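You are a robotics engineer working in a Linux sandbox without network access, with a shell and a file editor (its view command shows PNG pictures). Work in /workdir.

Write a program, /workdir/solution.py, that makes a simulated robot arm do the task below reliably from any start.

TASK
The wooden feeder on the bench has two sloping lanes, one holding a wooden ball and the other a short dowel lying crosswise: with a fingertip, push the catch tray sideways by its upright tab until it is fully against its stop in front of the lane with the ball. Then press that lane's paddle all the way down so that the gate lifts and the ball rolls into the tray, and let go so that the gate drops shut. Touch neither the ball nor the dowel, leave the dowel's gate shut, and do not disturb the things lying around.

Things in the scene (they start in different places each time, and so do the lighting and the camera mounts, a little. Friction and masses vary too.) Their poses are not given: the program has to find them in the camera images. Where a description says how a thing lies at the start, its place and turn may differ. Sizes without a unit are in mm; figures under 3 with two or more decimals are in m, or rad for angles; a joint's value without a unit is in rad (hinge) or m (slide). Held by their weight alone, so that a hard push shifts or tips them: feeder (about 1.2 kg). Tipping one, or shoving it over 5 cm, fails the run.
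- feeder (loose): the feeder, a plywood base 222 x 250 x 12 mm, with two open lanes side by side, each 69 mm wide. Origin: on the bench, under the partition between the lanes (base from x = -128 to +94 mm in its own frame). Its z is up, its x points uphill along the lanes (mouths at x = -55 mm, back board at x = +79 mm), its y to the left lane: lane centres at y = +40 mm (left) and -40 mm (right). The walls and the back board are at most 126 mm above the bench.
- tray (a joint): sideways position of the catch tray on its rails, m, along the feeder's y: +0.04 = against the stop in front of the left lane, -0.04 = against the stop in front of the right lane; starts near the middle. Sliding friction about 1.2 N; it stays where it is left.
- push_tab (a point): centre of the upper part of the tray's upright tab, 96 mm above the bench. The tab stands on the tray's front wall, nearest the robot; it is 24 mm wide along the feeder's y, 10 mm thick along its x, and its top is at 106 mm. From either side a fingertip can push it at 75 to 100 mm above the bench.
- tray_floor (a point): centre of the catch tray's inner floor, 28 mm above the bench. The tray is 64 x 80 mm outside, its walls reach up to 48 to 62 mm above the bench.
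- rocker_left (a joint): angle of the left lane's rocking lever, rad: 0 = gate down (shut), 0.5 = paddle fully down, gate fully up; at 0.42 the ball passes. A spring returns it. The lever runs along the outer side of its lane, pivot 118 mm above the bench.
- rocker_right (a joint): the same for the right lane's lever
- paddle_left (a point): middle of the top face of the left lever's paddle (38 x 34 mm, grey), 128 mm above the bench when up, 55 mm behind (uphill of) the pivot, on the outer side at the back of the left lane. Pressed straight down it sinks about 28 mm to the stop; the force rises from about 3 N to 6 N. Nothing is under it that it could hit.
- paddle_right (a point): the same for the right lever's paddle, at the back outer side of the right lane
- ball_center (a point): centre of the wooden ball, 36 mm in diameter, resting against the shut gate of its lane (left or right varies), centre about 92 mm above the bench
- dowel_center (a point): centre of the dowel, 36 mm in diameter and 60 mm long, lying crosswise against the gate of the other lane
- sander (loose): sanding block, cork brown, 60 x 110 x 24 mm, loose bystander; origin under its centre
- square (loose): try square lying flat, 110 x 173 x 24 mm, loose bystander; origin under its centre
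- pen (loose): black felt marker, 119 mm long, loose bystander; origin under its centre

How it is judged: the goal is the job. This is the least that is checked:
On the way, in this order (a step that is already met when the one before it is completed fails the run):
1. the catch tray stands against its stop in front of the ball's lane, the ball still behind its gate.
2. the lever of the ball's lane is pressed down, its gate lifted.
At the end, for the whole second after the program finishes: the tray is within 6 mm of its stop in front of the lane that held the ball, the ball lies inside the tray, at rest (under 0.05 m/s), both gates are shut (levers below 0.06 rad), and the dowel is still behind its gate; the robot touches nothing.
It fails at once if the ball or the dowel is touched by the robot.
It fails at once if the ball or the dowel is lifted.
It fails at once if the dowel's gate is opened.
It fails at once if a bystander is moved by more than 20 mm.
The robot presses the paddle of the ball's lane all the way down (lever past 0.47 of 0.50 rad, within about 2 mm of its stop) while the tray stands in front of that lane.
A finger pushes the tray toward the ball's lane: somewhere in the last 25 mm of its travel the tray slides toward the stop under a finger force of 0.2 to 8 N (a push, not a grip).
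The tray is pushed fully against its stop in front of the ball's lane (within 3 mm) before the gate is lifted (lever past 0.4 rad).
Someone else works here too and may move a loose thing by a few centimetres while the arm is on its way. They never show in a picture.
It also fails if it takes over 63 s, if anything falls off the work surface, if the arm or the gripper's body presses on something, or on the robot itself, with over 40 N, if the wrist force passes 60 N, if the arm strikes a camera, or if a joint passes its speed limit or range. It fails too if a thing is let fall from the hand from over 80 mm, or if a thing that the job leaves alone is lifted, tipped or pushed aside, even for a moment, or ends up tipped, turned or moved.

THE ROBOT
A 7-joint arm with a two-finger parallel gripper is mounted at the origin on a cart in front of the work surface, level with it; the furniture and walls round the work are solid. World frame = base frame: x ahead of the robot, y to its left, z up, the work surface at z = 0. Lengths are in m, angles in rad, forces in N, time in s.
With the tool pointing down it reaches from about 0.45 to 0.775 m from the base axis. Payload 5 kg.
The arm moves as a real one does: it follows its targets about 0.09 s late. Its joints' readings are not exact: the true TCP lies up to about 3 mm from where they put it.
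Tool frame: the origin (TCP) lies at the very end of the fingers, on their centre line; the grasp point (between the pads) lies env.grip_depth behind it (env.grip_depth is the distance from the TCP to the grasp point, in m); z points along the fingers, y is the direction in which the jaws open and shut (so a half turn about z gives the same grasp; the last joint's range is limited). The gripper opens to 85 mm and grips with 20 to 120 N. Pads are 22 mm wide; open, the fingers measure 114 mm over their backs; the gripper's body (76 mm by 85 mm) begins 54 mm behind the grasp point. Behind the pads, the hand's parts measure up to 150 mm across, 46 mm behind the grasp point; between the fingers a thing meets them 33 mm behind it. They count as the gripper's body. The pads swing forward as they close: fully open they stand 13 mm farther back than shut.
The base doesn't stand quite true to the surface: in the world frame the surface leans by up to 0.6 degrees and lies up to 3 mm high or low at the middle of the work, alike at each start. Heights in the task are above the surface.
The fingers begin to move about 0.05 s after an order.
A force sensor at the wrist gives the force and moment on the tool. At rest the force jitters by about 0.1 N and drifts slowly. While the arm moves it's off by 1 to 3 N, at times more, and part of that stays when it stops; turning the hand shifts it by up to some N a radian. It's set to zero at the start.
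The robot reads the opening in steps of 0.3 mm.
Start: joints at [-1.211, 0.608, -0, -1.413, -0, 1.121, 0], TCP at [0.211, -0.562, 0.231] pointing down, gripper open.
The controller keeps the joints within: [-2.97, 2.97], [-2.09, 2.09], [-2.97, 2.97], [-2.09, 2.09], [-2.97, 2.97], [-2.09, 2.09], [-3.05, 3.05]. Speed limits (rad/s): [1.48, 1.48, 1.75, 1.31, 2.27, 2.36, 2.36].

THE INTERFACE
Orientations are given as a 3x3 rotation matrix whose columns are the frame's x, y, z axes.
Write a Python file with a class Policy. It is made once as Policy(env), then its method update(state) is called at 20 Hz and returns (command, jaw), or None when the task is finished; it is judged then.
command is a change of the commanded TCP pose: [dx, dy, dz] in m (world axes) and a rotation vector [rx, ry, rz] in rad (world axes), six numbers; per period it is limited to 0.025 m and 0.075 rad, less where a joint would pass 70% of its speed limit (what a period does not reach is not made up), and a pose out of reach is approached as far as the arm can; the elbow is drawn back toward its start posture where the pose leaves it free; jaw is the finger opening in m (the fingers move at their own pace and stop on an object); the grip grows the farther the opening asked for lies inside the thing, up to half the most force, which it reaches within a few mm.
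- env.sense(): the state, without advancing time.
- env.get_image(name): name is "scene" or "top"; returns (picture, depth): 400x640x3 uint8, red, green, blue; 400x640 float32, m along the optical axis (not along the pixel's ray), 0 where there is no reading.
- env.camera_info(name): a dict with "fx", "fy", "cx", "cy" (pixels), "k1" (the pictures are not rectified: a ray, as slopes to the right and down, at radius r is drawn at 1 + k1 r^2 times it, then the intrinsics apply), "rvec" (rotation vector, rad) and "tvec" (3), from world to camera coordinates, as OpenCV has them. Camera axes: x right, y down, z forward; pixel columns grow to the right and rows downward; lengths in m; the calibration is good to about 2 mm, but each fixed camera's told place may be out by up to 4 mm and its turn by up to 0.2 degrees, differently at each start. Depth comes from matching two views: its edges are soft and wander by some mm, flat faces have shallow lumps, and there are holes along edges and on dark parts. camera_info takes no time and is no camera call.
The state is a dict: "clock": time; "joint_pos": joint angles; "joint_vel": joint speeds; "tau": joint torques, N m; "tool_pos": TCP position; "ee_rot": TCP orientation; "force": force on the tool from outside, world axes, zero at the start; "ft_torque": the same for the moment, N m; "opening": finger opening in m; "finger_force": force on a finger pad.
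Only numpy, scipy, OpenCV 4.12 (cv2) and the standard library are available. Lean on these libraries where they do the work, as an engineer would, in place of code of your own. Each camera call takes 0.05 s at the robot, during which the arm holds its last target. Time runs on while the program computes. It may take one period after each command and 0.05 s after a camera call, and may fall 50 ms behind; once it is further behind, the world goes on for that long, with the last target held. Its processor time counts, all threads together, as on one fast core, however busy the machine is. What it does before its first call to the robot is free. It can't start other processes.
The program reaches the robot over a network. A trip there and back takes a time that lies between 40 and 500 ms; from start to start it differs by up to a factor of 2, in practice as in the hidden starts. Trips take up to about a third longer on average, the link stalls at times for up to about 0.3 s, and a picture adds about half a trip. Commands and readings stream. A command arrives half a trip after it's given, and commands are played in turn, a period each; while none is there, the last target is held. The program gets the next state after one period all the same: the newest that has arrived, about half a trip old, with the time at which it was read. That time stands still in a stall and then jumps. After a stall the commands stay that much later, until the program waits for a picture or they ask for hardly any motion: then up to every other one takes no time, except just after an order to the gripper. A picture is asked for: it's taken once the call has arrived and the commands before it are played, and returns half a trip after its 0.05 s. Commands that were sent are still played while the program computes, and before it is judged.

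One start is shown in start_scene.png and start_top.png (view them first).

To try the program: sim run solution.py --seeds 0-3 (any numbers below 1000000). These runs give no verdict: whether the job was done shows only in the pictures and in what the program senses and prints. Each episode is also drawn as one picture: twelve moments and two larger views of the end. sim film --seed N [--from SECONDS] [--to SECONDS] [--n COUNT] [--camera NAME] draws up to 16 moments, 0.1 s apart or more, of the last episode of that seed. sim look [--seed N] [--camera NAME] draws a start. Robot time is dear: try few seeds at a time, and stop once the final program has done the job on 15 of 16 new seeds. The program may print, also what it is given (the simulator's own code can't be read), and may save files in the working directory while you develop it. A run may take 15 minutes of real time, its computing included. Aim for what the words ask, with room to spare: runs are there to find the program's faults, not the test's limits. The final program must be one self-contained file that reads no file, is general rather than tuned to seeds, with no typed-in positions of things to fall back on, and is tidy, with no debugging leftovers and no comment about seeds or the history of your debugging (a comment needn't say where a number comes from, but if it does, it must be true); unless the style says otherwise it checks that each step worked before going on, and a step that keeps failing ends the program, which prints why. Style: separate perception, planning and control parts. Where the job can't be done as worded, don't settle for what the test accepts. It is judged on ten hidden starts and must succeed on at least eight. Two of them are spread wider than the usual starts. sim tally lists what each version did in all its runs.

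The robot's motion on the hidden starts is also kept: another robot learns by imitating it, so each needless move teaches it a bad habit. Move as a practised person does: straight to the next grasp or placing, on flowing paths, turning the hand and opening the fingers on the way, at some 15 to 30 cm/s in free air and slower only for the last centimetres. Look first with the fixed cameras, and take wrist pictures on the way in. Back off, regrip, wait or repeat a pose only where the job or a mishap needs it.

View /workdir/start_scene.png

View /workdir/start_top.png

```bash
cd /workdir; ls -la; sim --help; sim run --help; sim look --help; sim film --help; python3 -V; nproc
```

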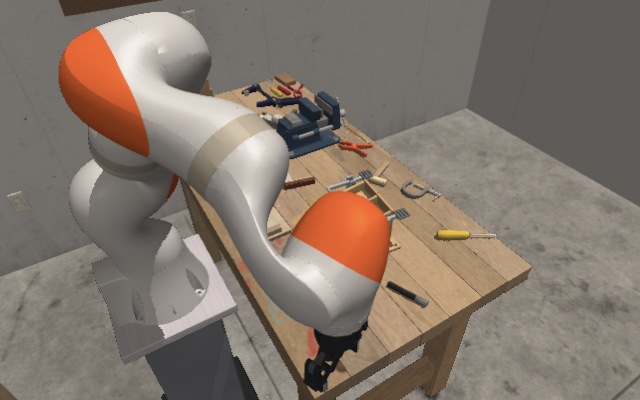

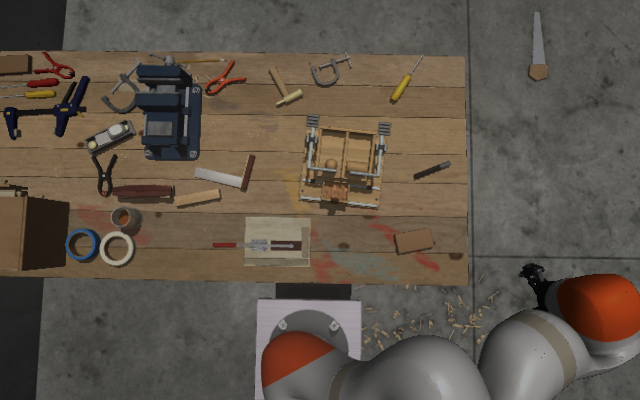

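```text
total 656
drwxr-xr-x  3 agent agent   4096 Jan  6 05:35 .
drwxr-xr-x 23 root  root    4096 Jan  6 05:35 ..
drwxr-xr-x  2 agent agent   4096 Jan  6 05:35 pics
-rw-r--r--  1 agent agent 338184 Jan  1  1970 start_scene.png
-rw-r--r--  1 agent agent 316640 Jan  1  1970 start_top.png
usage: sim [-h] {run,look,film,tally} ...

positional arguments:
  {run,look,film,tally}

options:
  -h, --help            show this help message and exit
usage: sim run [-h] [--seeds SEEDS] [--film] program

positional arguments:
  program

options:
  -h, --help     show this help message and exit
  --seeds SEEDS
  --film
usage: sim look [-h] [--seed SEED] [--camera CAMERA]

options:
  -h, --help       show this help message and exit
  --seed SEED
  --camera CAMERA
usage: sim film [-h] [--seed SEED] [--from START] [--to STOP] [--n N]
                [--camera CAMERA]

options:
  -h, --help       show this help message and exit
  --seed SEED
  --from START
  --to STOP
  --n N
  --camera CAMERA
Python 3.13.15
4
```

```bash
cd /workdir; mkdir -p dev data; cat > dev/cap.py <<'E'
import numpy as np, pickle, time, os
class Policy:
    def __init__(s, env):
        s.env=env
        d={}
        print(env.sense(), env.grip_depth, [a for a in dir(env) if not a.startswith('_')])
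        for n in ('top','scene'):
            d[n]=(env.get_image(n),env.camera_info(n))
            print(env.sense()['clock'])
        d['top2']=(env.get_image('top'),env.camera_info('top'))
        print(d['top'][1],d['scene'][1])
        k=len(os.listdir('/workdir/data'))
        pickle.dump(d,open('/workdir/data/c%02d.pkl'%k,'wb'))
    def update(s,st):
        return None
E
sim run dev/cap.py --seeds 0-5; ls data pics; sim tally
```

```text
seed 0: ran (2.02 s)
  peaks (forces smoothed over 0.04 s; joint_speed as a share of its limit): {'wrist_N': 0.02, 'joint_speed': 0.0}
  printed:
    {'clock': 0.0, 'joint_pos': array([-1.21100841e+00,  6.07795408e-01,  1.63754905e-05, -1.41319647e+00,
            3.88914220e-08,  1.12057769e+00,  1.61122491e-05]), 'joint_vel': array([-1.42915019e-03,  1.76406548e-04, -8.07231011e-04,  6.22393441e-04,
            4.52644555e-04,  1.67393668e-03,  2.33476572e-05]), 'tau': array([-4.61614454e-01, -5.85435051e+01, -6.72153751e-01,  2.38127424e+01,
           -6.56366068e-01,  1.97213741e-02,  1.00292654e-02]), 'tool_pos': array([ 0.21125291, -0.5615764 ,  0.23132512]), 'ee_rot': array([[ 3.52073218e-01, -9.35972462e-01,  1.69138681e-05],
           [-9.35972461e-01, -3.52073218e-01, -1.83034482e-05],
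           [ 2.30864435e-05, -9.38676088e-06, -1.00000000e+00]]), 'force': array([0., 0., 0.]), 'ft_torque': array([-0.00142898, -0.00092432, -0.00214941]), 'finger_force': 0.0, 'opening': 0.085484} 0.0187 ['Unreachable', 'camera_info', 'get_image', 'grip_depth', 'sense']
    0.1833
    0.425
    {'fx': 451.49517141813226, 'fy': 451.49517141813226, 'cx': 319.05080533063796, 'cy': 191.29447547564743, 'k1': -0.02767497541726615, 'rvec': array([ 2.15717934, -2.14773767,  0.15332999]), 'tvec': array([-0.02741428,  0.50568039,  1.34739257])} {'fx': 432.0865993644582, 'fy': 432.0865993644582, 'cx': 326.7810582256756, 'cy': 198.813911170626, 'k1': -0.009931496169096915, 'rvec': array([ 2.22480471, -0.63216384,  0.26447613]), 'tvec': array([-0.42799924,  0.21260413,  1.20224218])}
seed 1: ran (2.02 s)
  peaks (forces smoothed over 0.04 s; joint_speed as a share of its limit): {'wrist_N': 0.02, 'joint_speed': 0.0}
  printed:
    {'clock': 0.0, 'joint_pos': array([-1.21099813e+00,  6.07804832e-01,  2.03364515e-06, -1.41320670e+00,
            2.94397348e-06,  1.12060489e+00, -4.21467715e-06]), 'joint_vel': array([-0.00126608,  0.00059053,  0.00132028,  0.00158708,  0.00059262,
            0.0008275 ,  0.00034282]), 'tau': array([-4.60149454e-01, -5.85326042e+01, -6.66913248e-01,  2.38257188e+01,
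           -6.46655605e-01,  2.39081176e-02,  9.85858522e-03]), 'tool_pos': array([ 0.21124681, -0.56156352,  0.23131578]), 'ee_rot': array([[ 3.52089666e-01, -9.35966274e-01, -4.80340743e-06],
           [-9.35966274e-01, -3.52089666e-01,  2.35959540e-05],
           [-2.37762473e-05, -3.81206422e-06, -1.00000000e+00]]), 'force': array([0., 0., 0.]), 'ft_torque': array([ 0.00212106, -0.00485289,  0.00143578]), 'finger_force': 0.0, 'opening': 0.085484} 0.0187 ['Unreachable', 'camera_info', 'get_image', 'grip_depth', 'sense']
    0.1833
    0.425
    {'fx': 451.49517141813226, 'fy': 451.49517141813226, 'cx': 319.05080533063796, 'cy': 191.29447547564743, 'k1': -0.02767497541726615, 'rvec': array([ 2.14741813, -2.18833231,  0.13295933]), 'tvec': array([-0.03644627,  0.47493233,  1.35612859])} {'fx': 432.0865993644582, 'fy': 432.0865993644582, 'cx': 326.7810582256756, 'cy': 198.813911170626, 'k1': -0.009931496169096915, 'rvec': array([ 2.22739113, -0.61703634,  0.28843406]), 'tvec': array([-0.45005041,  0.2284767 ,  1.18186199])}
seed 2: ran (1.79 s)
  peaks (forces smoothed over 0.04 s; joint_speed as a share of its limit): {'wrist_N': 0.02, 'joint_speed': 0.0}
  printed:
    {'clock': 0.0, 'joint_pos': array([-1.21098429e+00,  6.07805184e-01,  8.64784875e-06, -1.41319743e+00,
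           -8.24468874e-06,  1.12061314e+00,  2.63894258e-06]), 'joint_vel': array([ 3.81101907e-04,  1.03545388e-03,  7.84561280e-04, -1.90563183e-04,
            4.54963415e-04,  2.58513414e-04, -1.87777190e-06]), 'tau': array([-4.61811112e-01, -5.85426100e+01, -6.83205638e-01,  2.38126235e+01,
           -6.53379625e-01,  2.04612087e-02, -1.76187751e-03]), 'tool_pos': array([ 0.21125593, -0.56156209,  0.23131891]), 'ee_rot': array([[ 3.52105846e-01, -9.35960188e-01, -1.04596634e-05],
           [-9.35960187e-01, -3.52105846e-01,  2.07468959e-05],
           [-2.31011773e-05,  2.48472516e-06, -1.00000000e+00]]), 'force': array([0., 0., 0.]), 'ft_torque': array([ 0.00053418,  0.00278686, -0.00151783]), 'finger_force': 0.0, 'opening': 0.085484} 0.0187 ['Unreachable', 'camera_info', 'get_image', 'grip_depth', 'sense']
    0.1333
    0.3
    {'fx': 451.49517141813226, 'fy': 451.49517141813226, 'cx': 319.05080533063796, 'cy': 191.29447547564743, 'k1': -0.02767497541726615, 'rvec': array([ 2.1205499 , -2.18320777,  0.14163623]), 'tvec': array([-0.02348578,  0.49020552,  1.37505065])} {'fx': 432.0865993644582, 'fy': 432.0865993644582, 'cx': 326.7810582256756, 'cy': 198.813911170626, 'k1': -0.009931496169096915, 'rvec': array([ 2.23993118, -0.60521935,  0.28825037]), 'tvec': array([-0.44204582,  0.1995776 ,  1.20920326])}
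seed 3: ran (1.97 s)
  peaks (forces smoothed over 0.04 s; joint_speed as a share of its limit): {'wrist_N': 0.02, 'joint_speed': 0.0}
  printed:
    {'clock': 0.0, 'joint_pos': array([-1.21099426e+00,  6.07803334e-01, -1.62367298e-06, -1.41319860e+00,
            1.67850436e-05,  1.12059947e+00,  5.88175632e-06]), 'joint_vel': array([-2.00974702e-04,  1.25553584e-03, -1.03770590e-04,  6.90715710e-05,
           -8.52895924e-05, -6.97438151e-04, -1.47297835e-04]), 'tau': array([-4.50743767e-01, -5.85379549e+01, -6.77514352e-01,  2.38026682e+01,
           -6.53663031e-01,  2.67884162e-02,  1.21336682e-02]), 'tool_pos': array([ 0.21125253, -0.56156741,  0.2313196 ]), 'ee_rot': array([[ 3.52075390e-01, -9.35971645e-01,  1.01961886e-05],
           [-9.35971645e-01, -3.52075389e-01,  1.31844598e-05],
           [-8.75045342e-06, -1.41852673e-05, -1.00000000e+00]]), 'force': array([0., 0., 0.]), 'ft_torque': array([-0.00141166, -0.00196246, -0.00300094]), 'finger_force': 0.0, 'opening': 0.085484} 0.0187 ['Unreachable', 'camera_info', 'get_image', 'grip_depth', 'sense']
    0.1667
    0.3833
    {'fx': 451.49517141813226, 'fy': 451.49517141813226, 'cx': 319.05080533063796, 'cy': 191.29447547564743, 'k1': -0.02767497541726615, 'rvec': array([ 2.14504057, -2.17229858,  0.12818601]), 'tvec': array([-0.03020389,  0.48726073,  1.37481117])} {'fx': 432.0865993644582, 'fy': 432.0865993644582, 'cx': 326.7810582256756, 'cy': 198.813911170626, 'k1': -0.009931496169096915, 'rvec': array([ 2.24282616, -0.56279703,  0.29375697]), 'tvec': array([-0.43758587,  0.20885178,  1.20435537])}
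seed 4: ran (1.77 s)
  peaks (forces smoothed over 0.04 s; joint_speed as a share of its limit): {'wrist_N': 0.02, 'joint_speed': 0.0}
  printed:
    {'clock': 0.0, 'joint_pos': array([-1.21099571e+00,  6.07805265e-01,  5.74384413e-06, -1.41319035e+00,
            5.08919544e-06,  1.12059877e+00, -1.64349397e-05]), 'joint_vel': array([-0.00063644,  0.00014304, -0.00039565,  0.00088539,  0.00034239,
           -0.00024232, -0.00015019]), 'tau': array([-4.57899103e-01, -5.85514323e+01, -6.81497927e-01,  2.38146226e+01,
           -6.58622026e-01,  3.48121387e-02, -4.40264067e-03]), 'tool_pos': array([ 0.21125403, -0.56157097,  0.23132141]), 'ee_rot': array([[ 3.52105350e-01, -9.35960375e-01,  6.74803878e-06],
           [-9.35960375e-01, -3.52105350e-01,  4.39176081e-06],
           [-1.73449354e-06, -7.86225938e-06, -1.00000000e+00]]), 'force': array([0., 0., 0.]), 'ft_torque': array([ 0.00557401, -0.00400348,  0.00598585]), 'finger_force': 0.0, 'opening': 0.085484} 0.0187 ['Unreachable', 'camera_info', 'get_image', 'grip_depth', 'sense']
    0.125
    0.2833
    {'fx': 451.49517141813226, 'fy': 451.49517141813226, 'cx': 319.05080533063796, 'cy': 191.29447547564743, 'k1': -0.02767497541726615, 'rvec': array([ 2.12002644, -2.18673277,  0.1609994 ]), 'tvec': array([-0.03244629,  0.51285798,  1.34019621])} {'fx': 432.0865993644582, 'fy': 432.0865993644582, 'cx': 326.7810582256756, 'cy': 198.813911170626, 'k1': -0.009931496169096915, 'rvec': array([ 2.25530666, -0.61659667,  0.28559504]), 'tvec': array([-0.44714737,  0.20888329,  1.20050292])}
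seed 5: ran (1.92 s)
  peaks (forces smoothed over 0.04 s; joint_speed as a share of its limit): {'wrist_N': 0.02, 'joint_speed': 0.0}
  printed:
    {'clock': 0.0, 'joint_pos': array([-1.21099349e+00,  6.07794361e-01,  3.06980179e-06, -1.41321428e+00,
            7.04279042e-06,  1.12058585e+00, -1.95497108e-05]), 'joint_vel': array([-0.00086098, -0.00035024,  0.00045539,  0.00060501,  0.00040624,
           -0.00142536, -0.00079672]), 'tau': array([-4.53352327e-01, -5.85540799e+01, -6.71506998e-01,  2.37976505e+01,
           -6.60589135e-01,  1.77539658e-02,  1.44777941e-02]), 'tool_pos': array([ 0.21125222, -0.56156518,  0.23131934]), 'ee_rot': array([[ 3.52107492e-01, -9.35959569e-01,  6.92894156e-06],
           [-9.35959569e-01, -3.52107492e-01,  4.56926373e-06],
           [-1.83691387e-06, -8.09408115e-06, -1.00000000e+00]]), 'force': array([0., 0., 0.]), 'ft_torque': array([-0.00047107,  0.0012609 ,  0.00202123]), 'finger_force': 0.0, 'opening': 0.085484} 0.0187 ['Unreachable', 'camera_info', 'get_image', 'grip_depth', 'sense']
    0.1583
    0.3583
    {'fx': 451.49517141813226, 'fy': 451.49517141813226, 'cx': 319.05080533063796, 'cy': 191.29447547564743, 'k1': -0.02767497541726615, 'rvec': array([ 2.1292811 , -2.1682559 ,  0.16172804]), 'tvec': array([-0.03187172,  0.49745314,  1.37035193])} {'fx': 432.0865993644582, 'fy': 432.0865993644582, 'cx': 326.7810582256756, 'cy': 198.813911170626, 'k1': -0.009931496169096915, 'rvec': array([ 2.20806285, -0.63888291,  0.29162316]), 'tvec': array([-0.44312595,  0.25149766,  1.17150214])}
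6 run
data:
c00.pkl
c01.pkl
c02.pkl
c03.pkl
c04.pkl
c05.pkl

pics:
version 1, dev/cap.py: 6 runs, on seeds 0-5; peak wrist force 0 N, highest fall 0 mm, largest shift of a thing to be left alone 0 mm
The program as it stands hasn't run.
```

```bash
cd /workdir; cat > dev/v.py <<'E'
import numpy as np, pickle, cv2, glob
rows=[];rows2=[]
for f in sorted(glob.glob('data/c*.pkl'))[:6]:
    d=pickle.load(open(f,'rb'))
    (im,dep),c=d['top']
    R=cv2.Rodrigues(c['rvec'])[0]; print(-R.T@c['tvec'], R[2]); c2=d['scene'][1]; R2=cv2.Rodrigues(c2['rvec'])[0]; print(-R2.T@c2['tvec'])
    v,u=np.mgrid[:400,:640]
    x=(u-c['cx'])/c['fx'];y=(v-c['cy'])/c['fy'];r=x*x+y*y;k=1-c['k1']*r
    P=(np.dstack([x*k*dep,y*k*dep,dep])-c['tvec'])@R
    z=P[...,2];h=cv2.applyColorMap(np.clip((z+.01)/.15*255,0,255).astype('u1'),cv2.COLORMAP_TURBO);h[dep==0]=0
    s=np.s_[85:245,250:410]
    rows.append(cv2.resize(im[s][...,::-1],None,fx=4,fy=4,interpolation=cv2.INTER_CUBIC));rows2.append(cv2.resize(h[s],None,fx=4,fy=4,interpolation=0))
cv2.imwrite('a.png',np.vstack([np.hstack(rows[:3]),np.hstack(rows2[:3])]))
cv2.imwrite('b.png',np.vstack([np.hstack(rows[3:]),np.hstack(rows2[3:])]))
E
python3 dev/v.py; sim look --seed 0; sim look --seed 0 --camera foo
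```

View /workdir/a.png

View /workdir/b.png

```text
[ 0.30300387 -0.03687763  1.42774158] [ 1.32361249e-01 -6.17264805e-04 -9.91201351e-01]
[-0.02063602 -0.87751208  0.96278501]
[ 0.31873522 -0.03038854  1.40123453] [ 0.11237397 -0.01085517 -0.99360669]
[-0.0012503  -0.85781763  0.95691801]
[ 0.31853006 -0.0374419   1.42322794] [ 1.19872243e-01  7.74820392e-04 -9.92789023e-01]
[-0.0117728  -0.8662753   0.96695441]
[ 0.31645845 -0.01893444  1.40407495] [ 0.1369771  -0.00452987 -0.99056386]
[-0.01651262 -0.87563205  0.9522426 ]
[ 0.32053884 -0.03189892  1.39872773] [ 0.13884003 -0.01192802 -0.99024298]
[-0.00516285 -0.8548304   0.97673875]
[ 0.29405401 -0.03126491  1.42789867] [ 0.14414592 -0.00684239 -0.98953279]
[-0.0105839  -0.84923032  0.95431902]
picture: /workdir/pics/look_1.png
refused: cameras: scene, top
```

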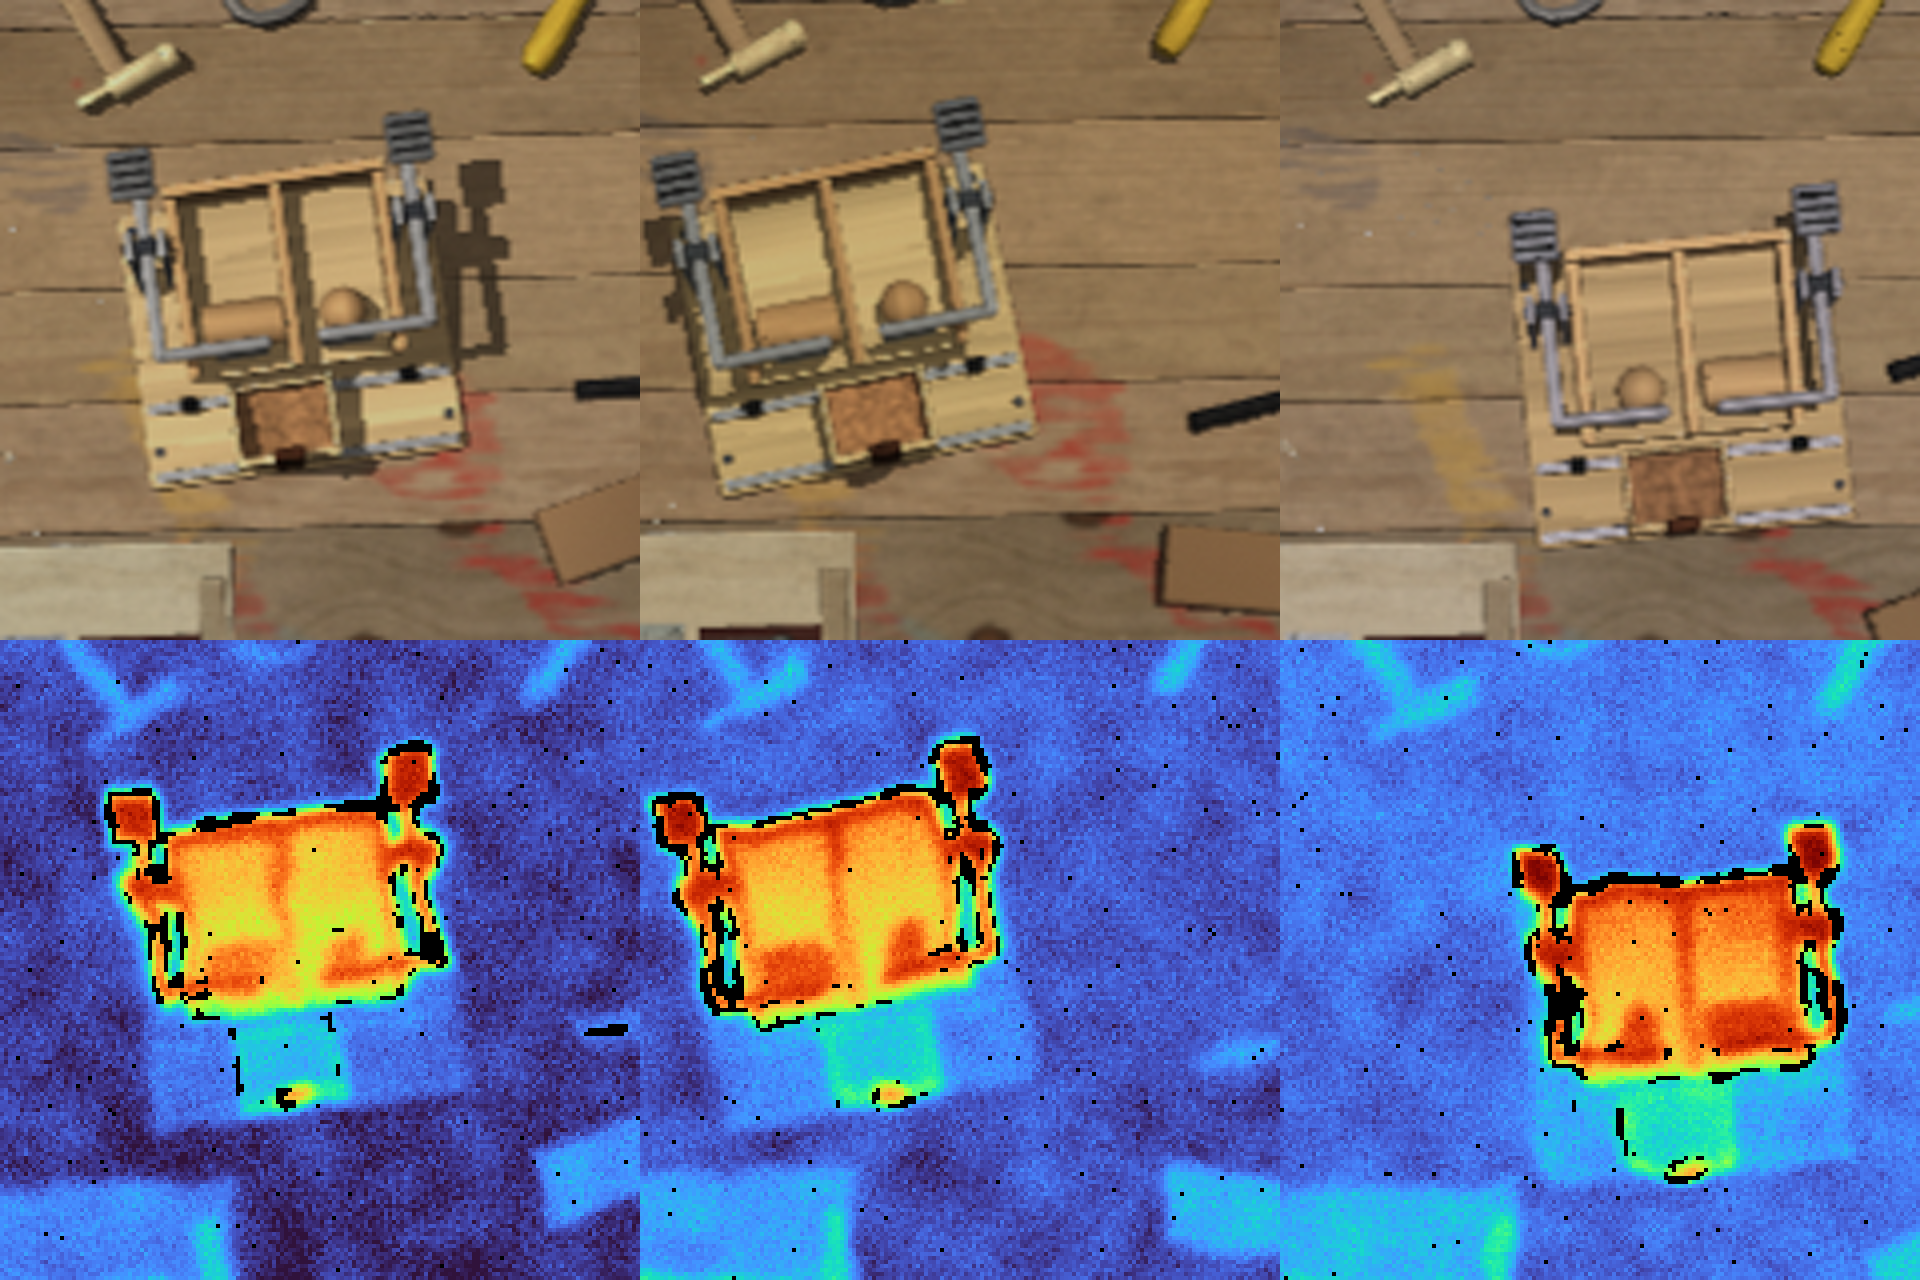

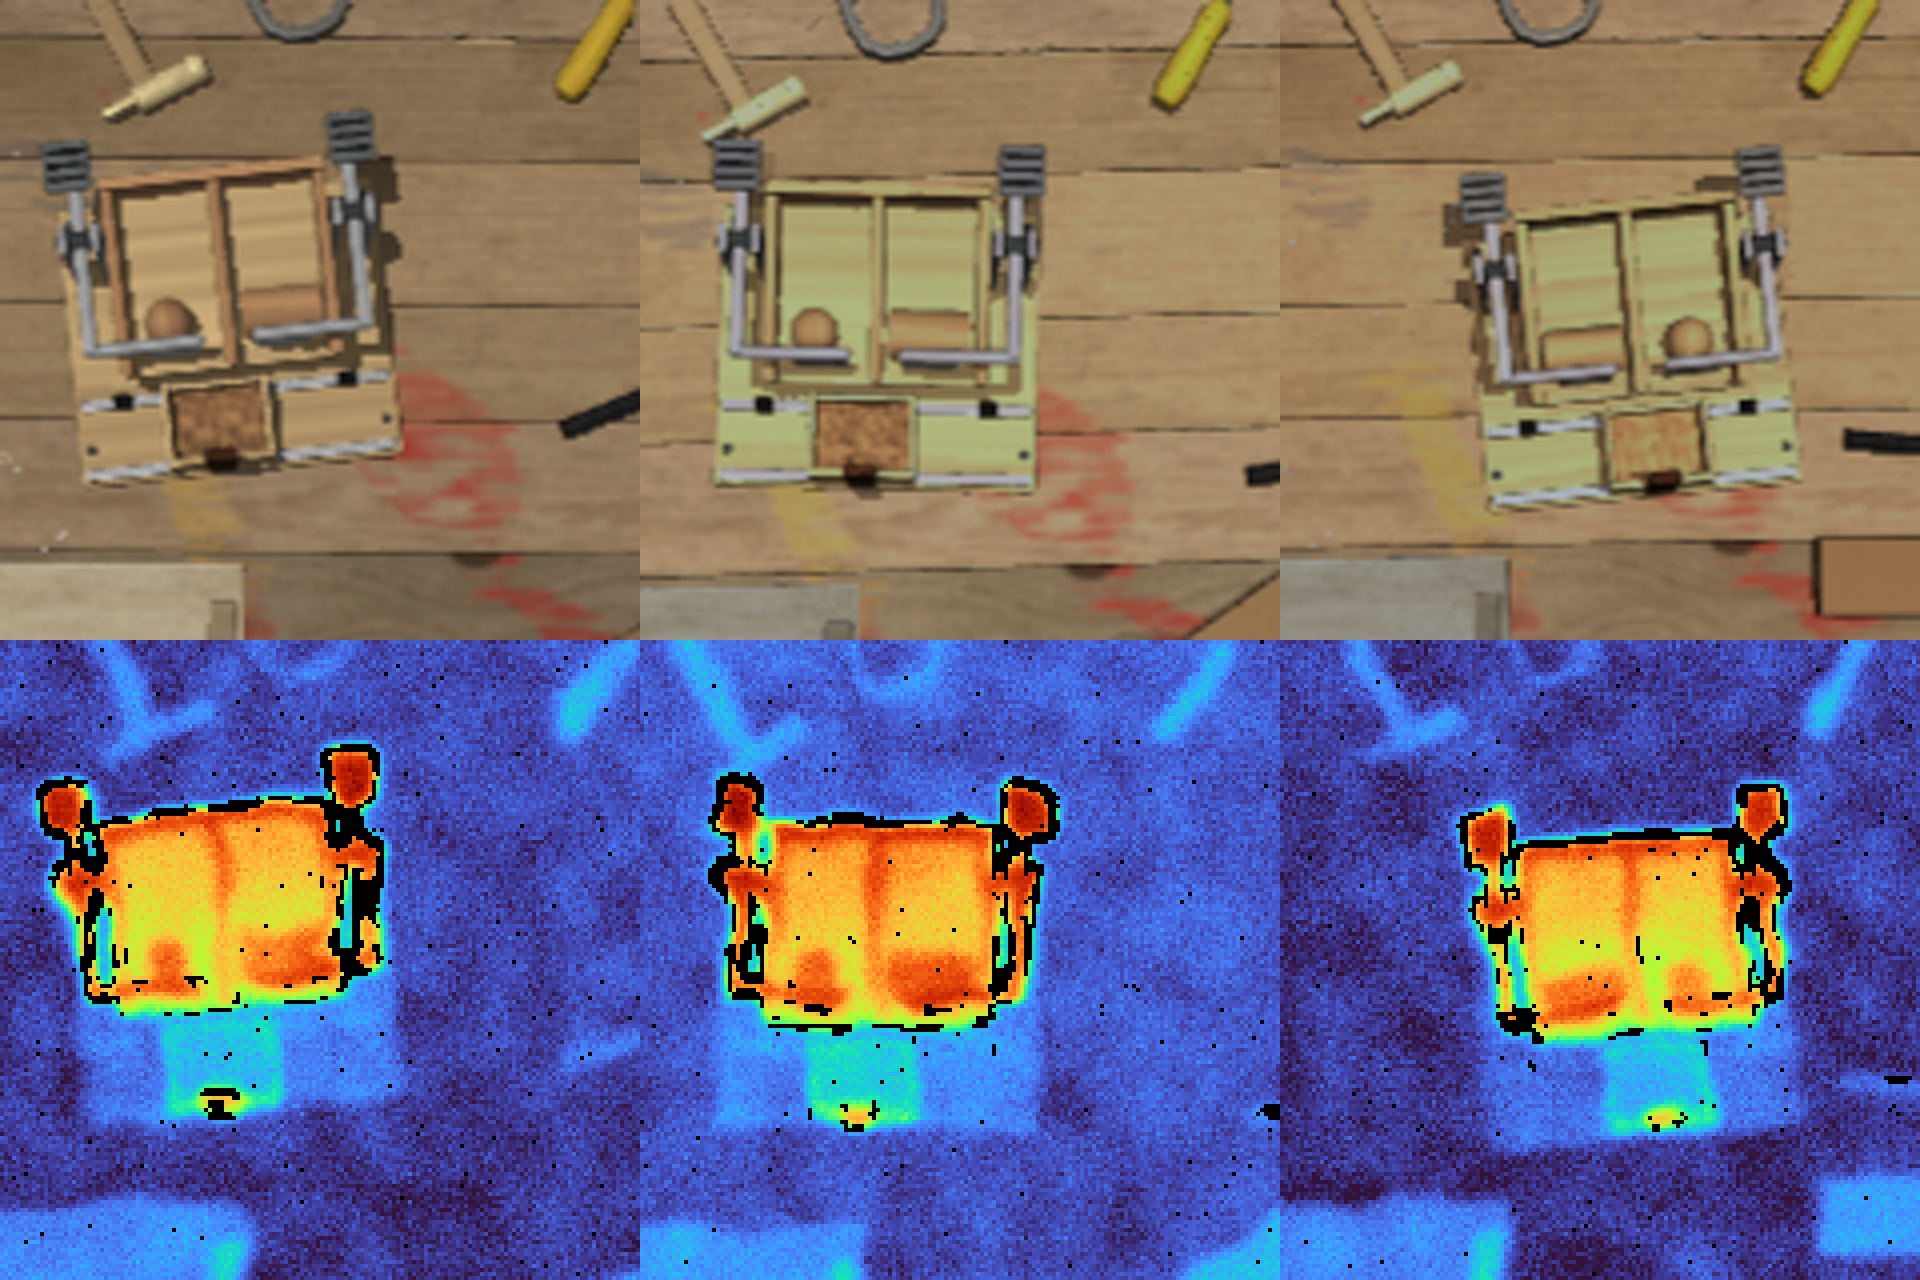

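```bash
cd /workdir; cat > dev/common.py <<'E'
import numpy as np, pickle, cv2, glob
def proj(c,P):
    R=cv2.Rodrigues(c['rvec'])[0];q=P@R.T+c['tvec'];s=q[...,:2]/q[...,2:];s=s*(1+c['k1']*(s*s).sum(-1,keepdims=True))
    return s*[c['fx'],c['fy']]+[c['cx'],c['cy']]
def back(c,uv,z):
    R=cv2.Rodrigues(c['rvec'])[0];o=-R.T@c['tvec'];s=(np.array(uv)-[c['cx'],c['cy']])/c['fx'];s=s*(1-c['k1']*s@s) if 0 else s*(1-c['k1']*(s@s))
    d=R.T@np.r_[s,1];return o+d*(z-o[2])/d[2]
def cloud(c,dep):
    R=cv2.Rodrigues(c['rvec'])[0];v,u=np.mgrid[:400,:640]
    x=(u-c['cx'])/c['fx'];y=(v-c['cy'])/c['fy'];r=x*x+y*y;k=1-c['k1']*r
    return (np.dstack([x*k*dep,y*k*dep,dep])-c['tvec'])@R
E
cat > dev/m.py <<'E'
from common import *
pad=[((130,175),(408,137)),((676-640,178),(959-640,124)),((1534-1280,236),(1816-1280,209)),((66,166),(350,136)),((737-640,165),(1022-640,170)),((1483-1280,198),(1760-1280,171))]
out={}
for i,p in enumerate(pad):
    d=pickle.load(open('data/c%02d.pkl'%i,'rb'));(im,dep),c=d['top']
    L,Rr=[back(c,(np.array(q)+.5)/4-.5+[250,85],.128) for q in p]
    y=(L-Rr);w=np.linalg.norm(y);y/=w;x=np.cross(y,[0,0,1]);m=(L+Rr)/2;m[2]=0
    P=cloud(c,dep);k=(dep>0)&(abs(P[...,2])<.025)&(P[...,0]>.4)&(P[...,0]<.9)&(abs(P[...,1])<.4)
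    (_,d2),c2=d['scene'];P2=cloud(c2,d2);k2=(d2>0)&(abs(P2[...,2])<.025)&(P2[...,0]>.4)&(P2[...,0]<.9)&(abs(P2[...,1])<.4)
    print(w,m,np.degrees(np.arctan2(x[1],x[0])),np.median(P[k][:,2]),np.median(P2[k2][:,2]), (dep-d['top2'][0][1])[k].std(),np.median((dep-d['top2'][0][1])[k]))
    a,b=np.meshgrid(np.arange(40,-260,-1/3)*1e-3,np.arange(150,-150,-1/3)*1e-3,indexing='ij')
    for z in (.015,.106,.124):
        G=m+a[...,None]*x+b[...,None]*y+[0,0,z];uv=proj(c,G).astype('f4')
        out.setdefault(z,[]).append(cv2.remap(im,uv[...,0],uv[...,1],cv2.INTER_CUBIC))
ims=[]
for z in (.015,.124):
    o=np.mean(out[z],0).astype('u1')[...,::-1].copy()
    for t in range(0,900,60):
        cv2.putText(o,str(40-t//3),(0,t+4),0,.45,(255,0,0),1);cv2.putText(o,str(150-t//3),(t-10,12),0,.45,(255,0,0),1)
        for s in range(0,900,60): cv2.circle(o,(t,s),1,(255,0,0),-1)
    ims.append(o)
cv2.imwrite('a.png',np.hstack(ims))
E
PYTHONPATH=dev python3 dev/m.py
```

View /workdir/a.png

View /workdir/pics/look_1.png

```text
Traceback (most recent call last):
  File "/workdir/dev/m.py", line 1, in <module>
    from common import *
  File "/workdir/dev/common.py", line 1, in <module>
    import numpy as np, pickle, cv2, glob
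ModuleNotFoundError: No module named 'cv2'
```

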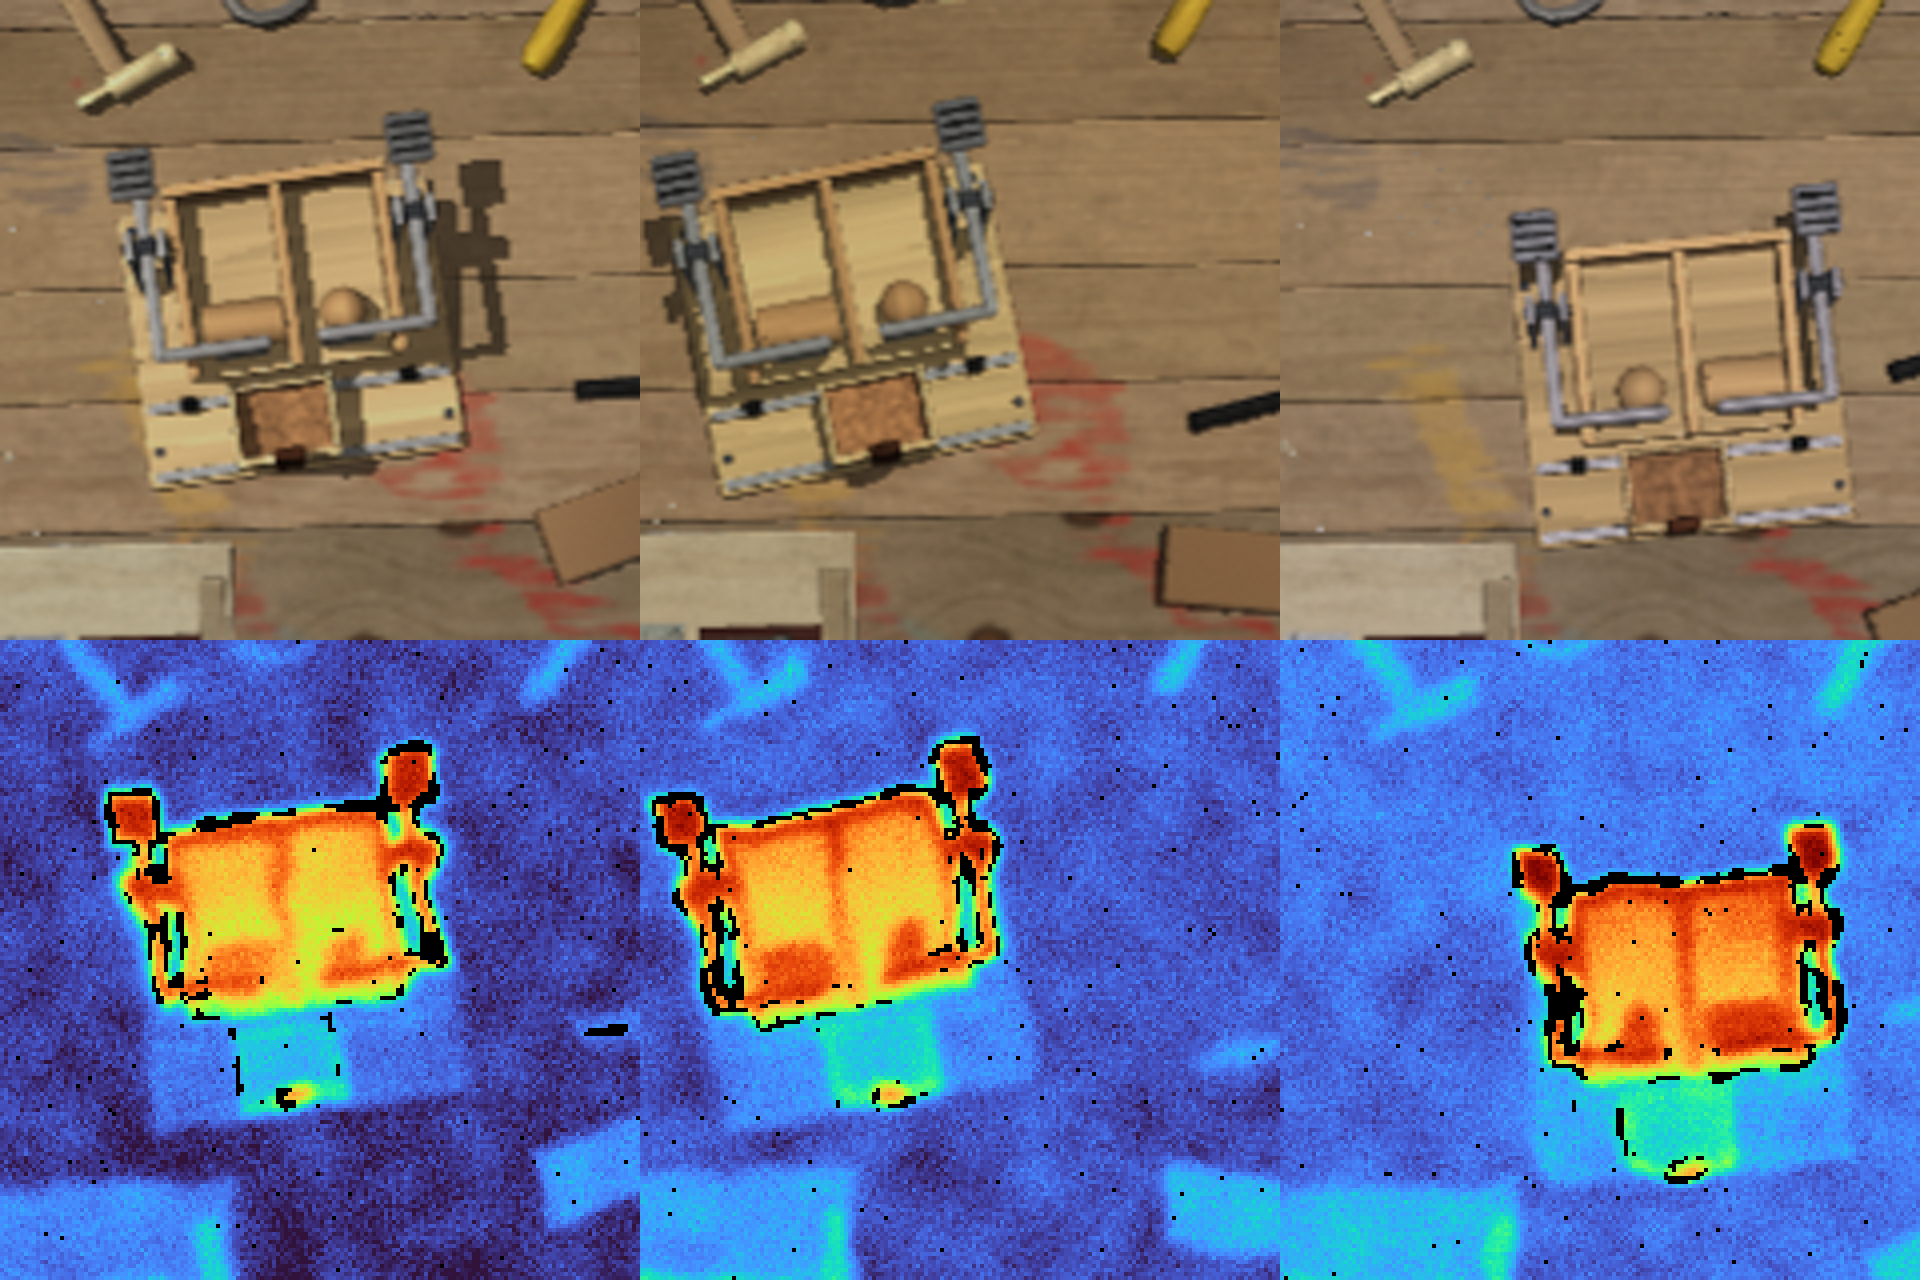

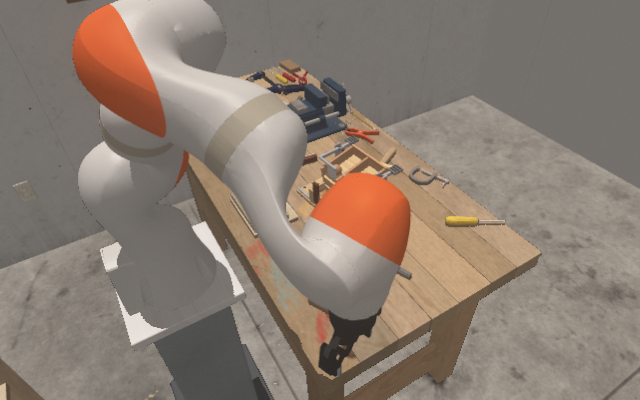

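```bash
cd /workdir; python3 dev/m.py
```

View /workdir/a.png

```text
0.20813296911289397 [ 0.67917602 -0.03721641  0.        ] 6.30972952531549 0.0012169661747269752 0.010561748881578154 0.11684934 6.377697e-05
0.20805341432546964 [0.66447537 0.02395541 0.        ] 10.082659816532297 0.00615663978576189 0.0021933714063034834 0.08785568 0.00023496151
0.20780480639986515 [ 0.62451935 -0.12436671  0.        ] 4.86048782782426 0.012034193506595478 0.008518540859693483 0.09488823 4.5657158e-05
0.2081958554839376 [0.69562349 0.02672095 0.        ] 6.528087770632373 0.0013848328811953841 0.010399974540265883 0.097959645 7.081032e-05
0.20681579708221565 [ 0.68936408 -0.02551207  0.        ] -2.7256708125574183 0.005433325073426656 0.0035704776113850063 0.108060375 3.9339066e-06
0.20690794634013454 [ 0.6642753  -0.09113978  0.        ] 4.765418321301321 -0.0005979580168432214 0.00683752452037231 0.11231865 -3.0755997e-05
```

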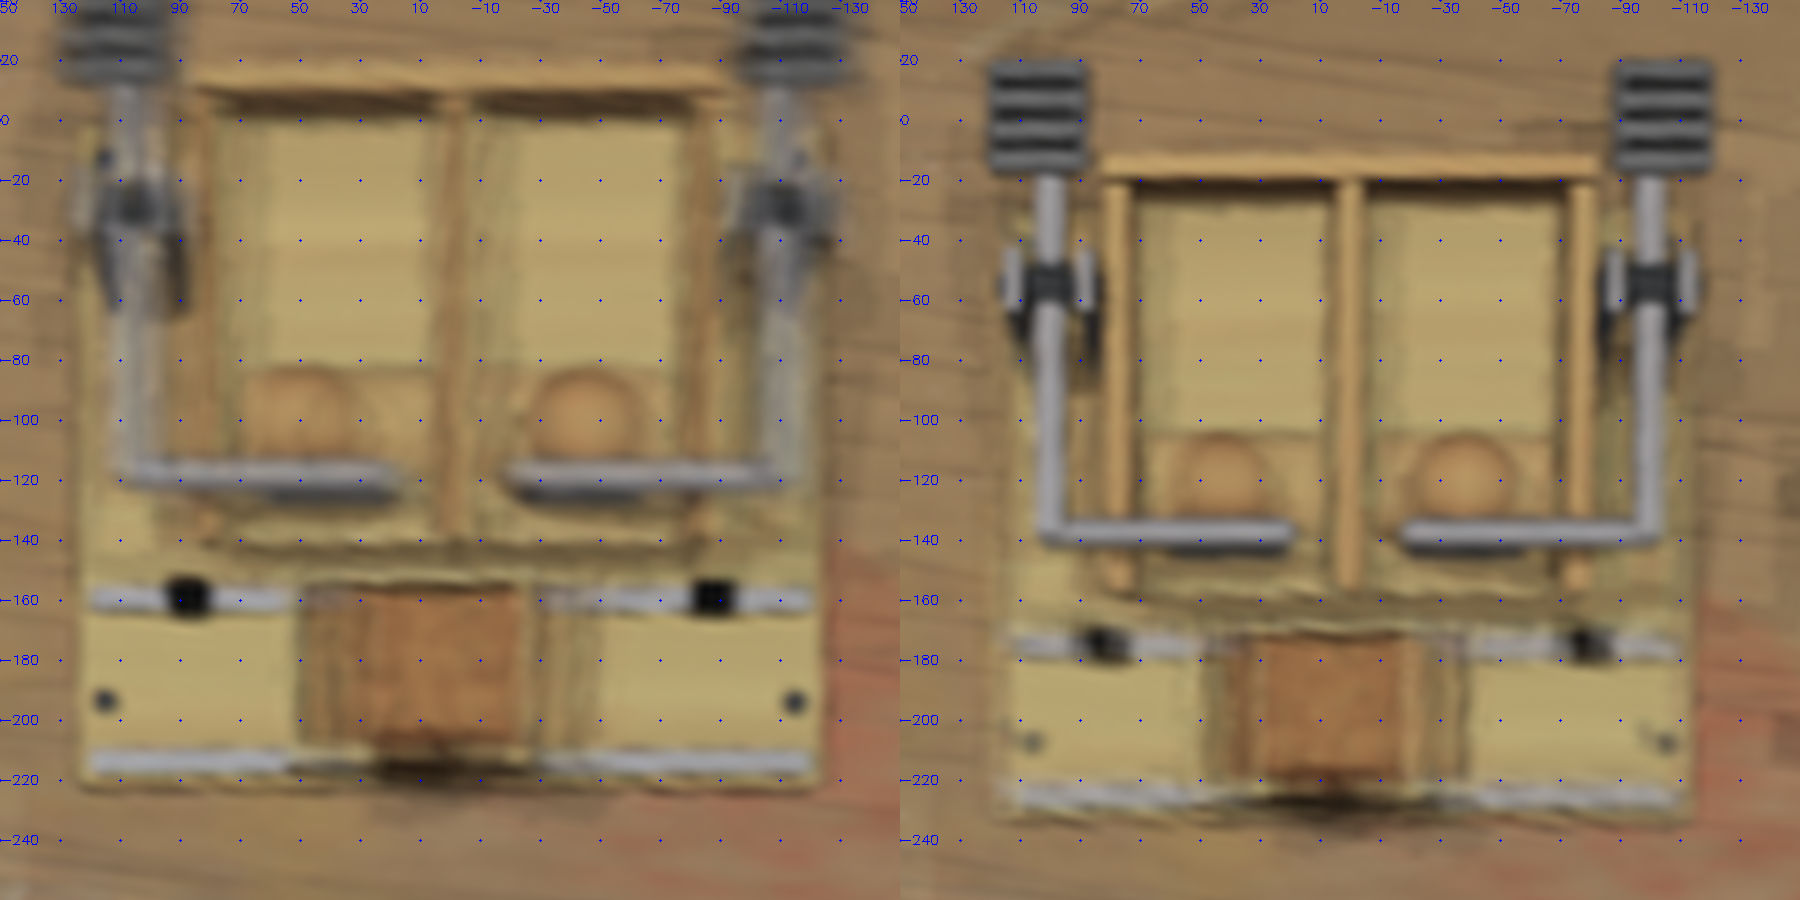

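```bash
cd /workdir; cat > dev/per.py <<'E'
import numpy as np, cv2
from scipy.optimize import minimize
from scipy.spatial.transform import Rotation as Rot
def proj(c,P):
    R=cv2.Rodrigues(c['rvec'])[0];q=P@R.T+c['tvec'];s=q[...,:2]/q[...,2:];s=s*(1+c['k1']*(s*s).sum(-1,keepdims=True))
    return s*[c['fx'],c['fy']]+[c['cx'],c['cy']]
def cloud(c,dep):
    R=cv2.Rodrigues(c['rvec'])[0];v,u=np.mgrid[:400,:640]
    x=(u-c['cx'])/c['fx'];y=(v-c['cy'])/c['fy'];r=x*x+y*y;k=1-c['k1']*r
    return (np.dstack([x*k*dep,y*k*dep,dep])-c['tvec'])@R
def W(p,L):
    c,s=np.cos(p[2]),np.sin(p[2]);return np.asarray(L)@np.array([[c,s,0],[-s,c,0],[0,0,1]])+[p[0],p[1],0]
def samp(img,c,P):
    uv=proj(c,P).astype('f4').reshape(-1,1,2);return cv2.remap(img,uv,None,cv2.INTER_LINEAR)[:,0]
def model():
    on=[];off=[]
    def bar(a,b,w):
        a,b=np.array(a,float),np.array(b,float);d=b-a;n=np.array([-d[1],d[0],0])/np.hypot(*d[:2])
        for t in np.linspace(0,1,int(np.linalg.norm(d)/4)+1):
            on.append(a+t*d);off.extend([a+t*d+w*n,a+t*d-w*n])
    for s in(1,-1):
        bar((-38,100*s,120),(10,100*s,120),9);bar((-42,24*s,120),(-42,96*s,120),10)
        bar((-119,84*s,16),(-119,116*s,16),8);bar((-65,98*s,16),(-65,116*s,16),8)
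        for t in range(-12,13,4):
            on.extend([(95+t,s*104+12,126),(95+t,s*104-12,126),(109,s*104+t,126)]);off.extend([(95+t,s*104+22,126),(95+t,s*104-22,126),(119,s*104+t,126)])
    return np.array(on)/1e3,np.array(off)/1e3
ON,OFF=model()
def est(im,dep,c):
    z=cloud(c,dep)[...,2].astype('f4');z[dep==0]=.06
    X,Y=np.meshgrid(np.arange(.25,.95,.005),np.arange(-.5,.5,.005),indexing='ij')
    uv=proj(c,np.dstack([X,Y,X*0+.11])).astype('f4');H=np.clip(cv2.remap(z,uv,None,1),0,.2)
    a,b=np.meshgrid(*[np.arange(-34,35)*.005]*2,indexing='ij');best=[]
    for yaw in np.radians(np.arange(-45,46,3)):
        x=a*np.cos(yaw)+b*np.sin(yaw);y=abs(-a*np.sin(yaw)+b*np.cos(yaw))
        T=np.zeros_like(x);T[(x>-.055)&(x<.083)&(y<.104)]=.1;T[(abs(x-.095)<.019)&(abs(y-.104)<.017)]=.12
        r=cv2.matchTemplate(H,T.astype('f4'),cv2.TM_CCOEFF_NORMED);i,j=np.unravel_index(r.argmax(),r.shape)
        best.append((r.max(),X[i+34,0],Y[0,j+34],yaw))
    sc,*p=max(best);f=im.astype('f4');g=(f[...,0]-f[...,2])/(f.sum(2)+30)
    for sg in(1.2,.6):
        G=cv2.GaussianBlur(g,(0,0),sg)
        r=minimize(lambda p:samp(G,c,W(p,ON)).mean()-samp(G,c,W(p,OFF)).mean(),p,method='Nelder-Mead',options=dict(initial_simplex=np.array(p)+np.vstack([[0,0,0],np.diag([.004,.004,.03])]),xatol=2e-4));p=r.x
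    hs=[np.median(samp(z,c,W(p,[(x,s*y,.1) for x in(-.028,-.024,-.02,-.016) for y in(.018,.021,.059,.062)]))) for s in(1,-1)]
    ys=np.arange(-.05,.05,.001);L=f.sum(2)
    t=[samp(L,c,W(p,[(x,y+d,.104) for x in(-.123,-.12) for d in np.arange(-.01,.011,.004)])).mean() for y in ys]
    return sc,p,r.fun,hs,ys[np.argmin(t)]
E
cat > dev/t.py <<'E'
from per import *
import pickle,glob
for f in sorted(glob.glob('data/c*.pkl')):
    (im,dep),c=pickle.load(open(f,'rb'))['top'];print(est(im,dep,c))
E
python3 dev/t.py
cat dev/per.py > dev/proto.py; cat >> dev/proto.py <<'E'
import pickle,os
class Policy:
    def __init__(s,env):
        s.env=env;s.g=s.run();s.log=[];s.pics={};s.tag=''
    def update(s,st):
        s.st=st
        r=next(s.g,None)
        s.log.append((s.tag,st,s.p.copy()))
        if r is None: pickle.dump((s.log,s.pics,s.pose,s.side),open('/workdir/data/r%02d.pkl'%len(os.listdir('/workdir/data')),'wb'))
        return r
    def snap(s,k):
        s.pics[k]={n:(s.env.get_image(n),s.env.camera_info(n)) for n in('top','scene')};s.pics[k]['st']=s.env.sense()
    def step(s,p,R=None):
        R=s.R if R is None else R
        c=np.r_[p-s.p,(R*s.R.inv()).as_rotvec()];s.p,s.R=p,R;return c,0.
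    def move(s,p,v,R=None):
        p0,R0=s.p,s.R;rv=np.zeros(3) if R is None else (R*R0.inv()).as_rotvec();n=max(5,int(np.linalg.norm(p-p0)/v*1.5/.05))
        for i in range(1,n+1):
            t=i/n;t=t*t*(3-2*t);yield s.step(p0+(p-p0)*t,Rot.from_rotvec(rv*t)*R0)
    def hold(s,n):
        for i in range(n): yield s.step(s.p)
    def run(s):
        s.p=s.st['tool_pos'].copy();s.R=Rot.from_matrix(s.st['ee_rot'])
        s.snap('start');(im,dep),c=s.pics['start']['top'];sc,p,_,hs,ty=est(im,dep,c);sd=1 if hs[0]<hs[1] else -1;s.pose=p;s.side=sd;print(p,hs,ty)
        R=Rot.from_euler('z',p[2])*Rot.from_euler('x',np.pi)
        s.tag='go';yield from s.move(W(p,(-.121,ty-sd*.036,.155)),.3,R);yield from s.hold(4);s.snap('hover')
        (im,dep),c=s.pics['hover']['top']
        s.tag='down';yield from s.move(W(p,(-.121,ty-sd*.036,.087)),.12);yield from s.hold(6);s.snap('down')
        d=W((0,0,p[2]),(0,sd,0));f0=s.st['force']@d;s.tag='push'
        for i in range(140):
            y=(s.p-W(p,(0,0,0)))@d
            if f0-s.st['force']@d>3.5 or y>.04:break
            yield s.step(s.p+d*(.002 if y<.005 else .0005))
        s.tag='stop';yield from s.hold(8);s.snap('stop')
        s.tag='up';yield from s.move(s.p-d*.008,.05);yield from s.move(s.p+[0,0,.08],.2)
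        yield from s.move(W(p,(.1,sd*.104,.16)),.3);yield from s.hold(6);s.snap('over')
        s.tag='press';f0=s.st['force'][2]
        for i in range(140):
            if s.st['force'][2]-f0>10 or s.p[2]<.088:break
            yield s.step(s.p-[0,0,.002 if s.p[2]>.112 else .0005])
        s.tag='held';yield from s.hold(20);s.snap('held')
        s.tag='rel';yield from s.move(s.p+[0,0,.07],.1);yield from s.hold(6);s.snap('end')
E
sim run dev/proto.py --seeds 0-3; ls data pics
```

```text
(np.float32(0.8796224), array([ 0.58473975, -0.04773476,  0.1085318 ]), np.float64(-0.13415594398975372), [np.float32(0.09978609), np.float32(0.07963318)], np.float64(0.014000000000000054))
(np.float32(0.88354045), array([0.57116513, 0.00675988, 0.17962363]), np.float64(-0.14254680275917053), [np.float32(0.110272884), np.float32(0.086899415)], np.float64(-0.004999999999999963))
(np.float32(0.892424), array([ 0.5300384 , -0.13248357,  0.08544733]), np.float64(-0.14095507562160492), [np.float32(0.09031191), np.float32(0.11900982)], np.float64(0.016000000000000056))
(np.float32(0.86601275), array([0.60089647, 0.01622139, 0.11188418]), np.float64(-0.13924327492713928), [np.float32(0.07565011), np.float32(0.10444211)], np.float64(0.015000000000000055))
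(np.float32(0.879937), array([ 0.59481625, -0.01990705, -0.05220747]), np.float64(-0.13240386545658112), [np.float32(0.08397673), np.float32(0.11204131)], np.float64(0.00900000000000005))
(np.float32(0.8885982), array([ 0.57017798, -0.0986444 ,  0.08082425]), np.float64(-0.13051295280456543), [np.float32(0.10488844), np.float32(0.07479656)], np.float64(-0.008999999999999966))
seed 0: ran (19.87 s, 0.05 s of it while the program computed)
  peaks (forces smoothed over 0.04 s; joint_speed as a share of its limit): {'wrist_N': 41.78, 'joint_speed': 0.7}
  printed:
    [0.60089647 0.01622139 0.11188418] [np.float32(0.07565011), np.float32(0.10444211)] 0.015000000000000055
seed 1: ran (19.05 s, 0.05 s of it while the program computed)
  peaks (forces smoothed over 0.04 s; joint_speed as a share of its limit): {'wrist_N': 42.2, 'joint_speed': 0.7}
  printed:
    [0.57116513 0.00675988 0.17962363] [np.float32(0.110272884), np.float32(0.086899415)] -0.004999999999999963
seed 2: ran (17.38 s)
  peaks (forces smoothed over 0.04 s; joint_speed as a share of its limit): {'wrist_N': 31.36, 'joint_speed': 0.7}
  printed:
    [ 0.58473975 -0.04773476  0.1085318 ] [np.float32(0.09978609), np.float32(0.07963318)] 0.014000000000000054
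seed 3: ran (18.44 s)
  peaks (forces smoothed over 0.04 s; joint_speed as a share of its limit): {'wrist_N': 40.55, 'joint_speed': 0.63}
  printed:
    [ 0.5300384  -0.13248357  0.08544733] [np.float32(0.09031191), np.float32(0.11900982)] 0.016000000000000056
seed 0 drawn, picture: /workdir/pics/film_10_0.png
seed 1 drawn, picture: /workdir/pics/film_10_1.png
seed 2 drawn, picture: /workdir/pics/film_10_2.png
seed 3 drawn, picture: /workdir/pics/film_10_3.png
4 run
data:
c00.pkl
c01.pkl
c02.pkl
c03.pkl
c04.pkl
c05.pkl
r06.pkl
r07.pkl
r08.pkl
r09.pkl

pics:
film_10_0.png
film_10_1.png
film_10_2.png
film_10_3.png
look_1.png
```

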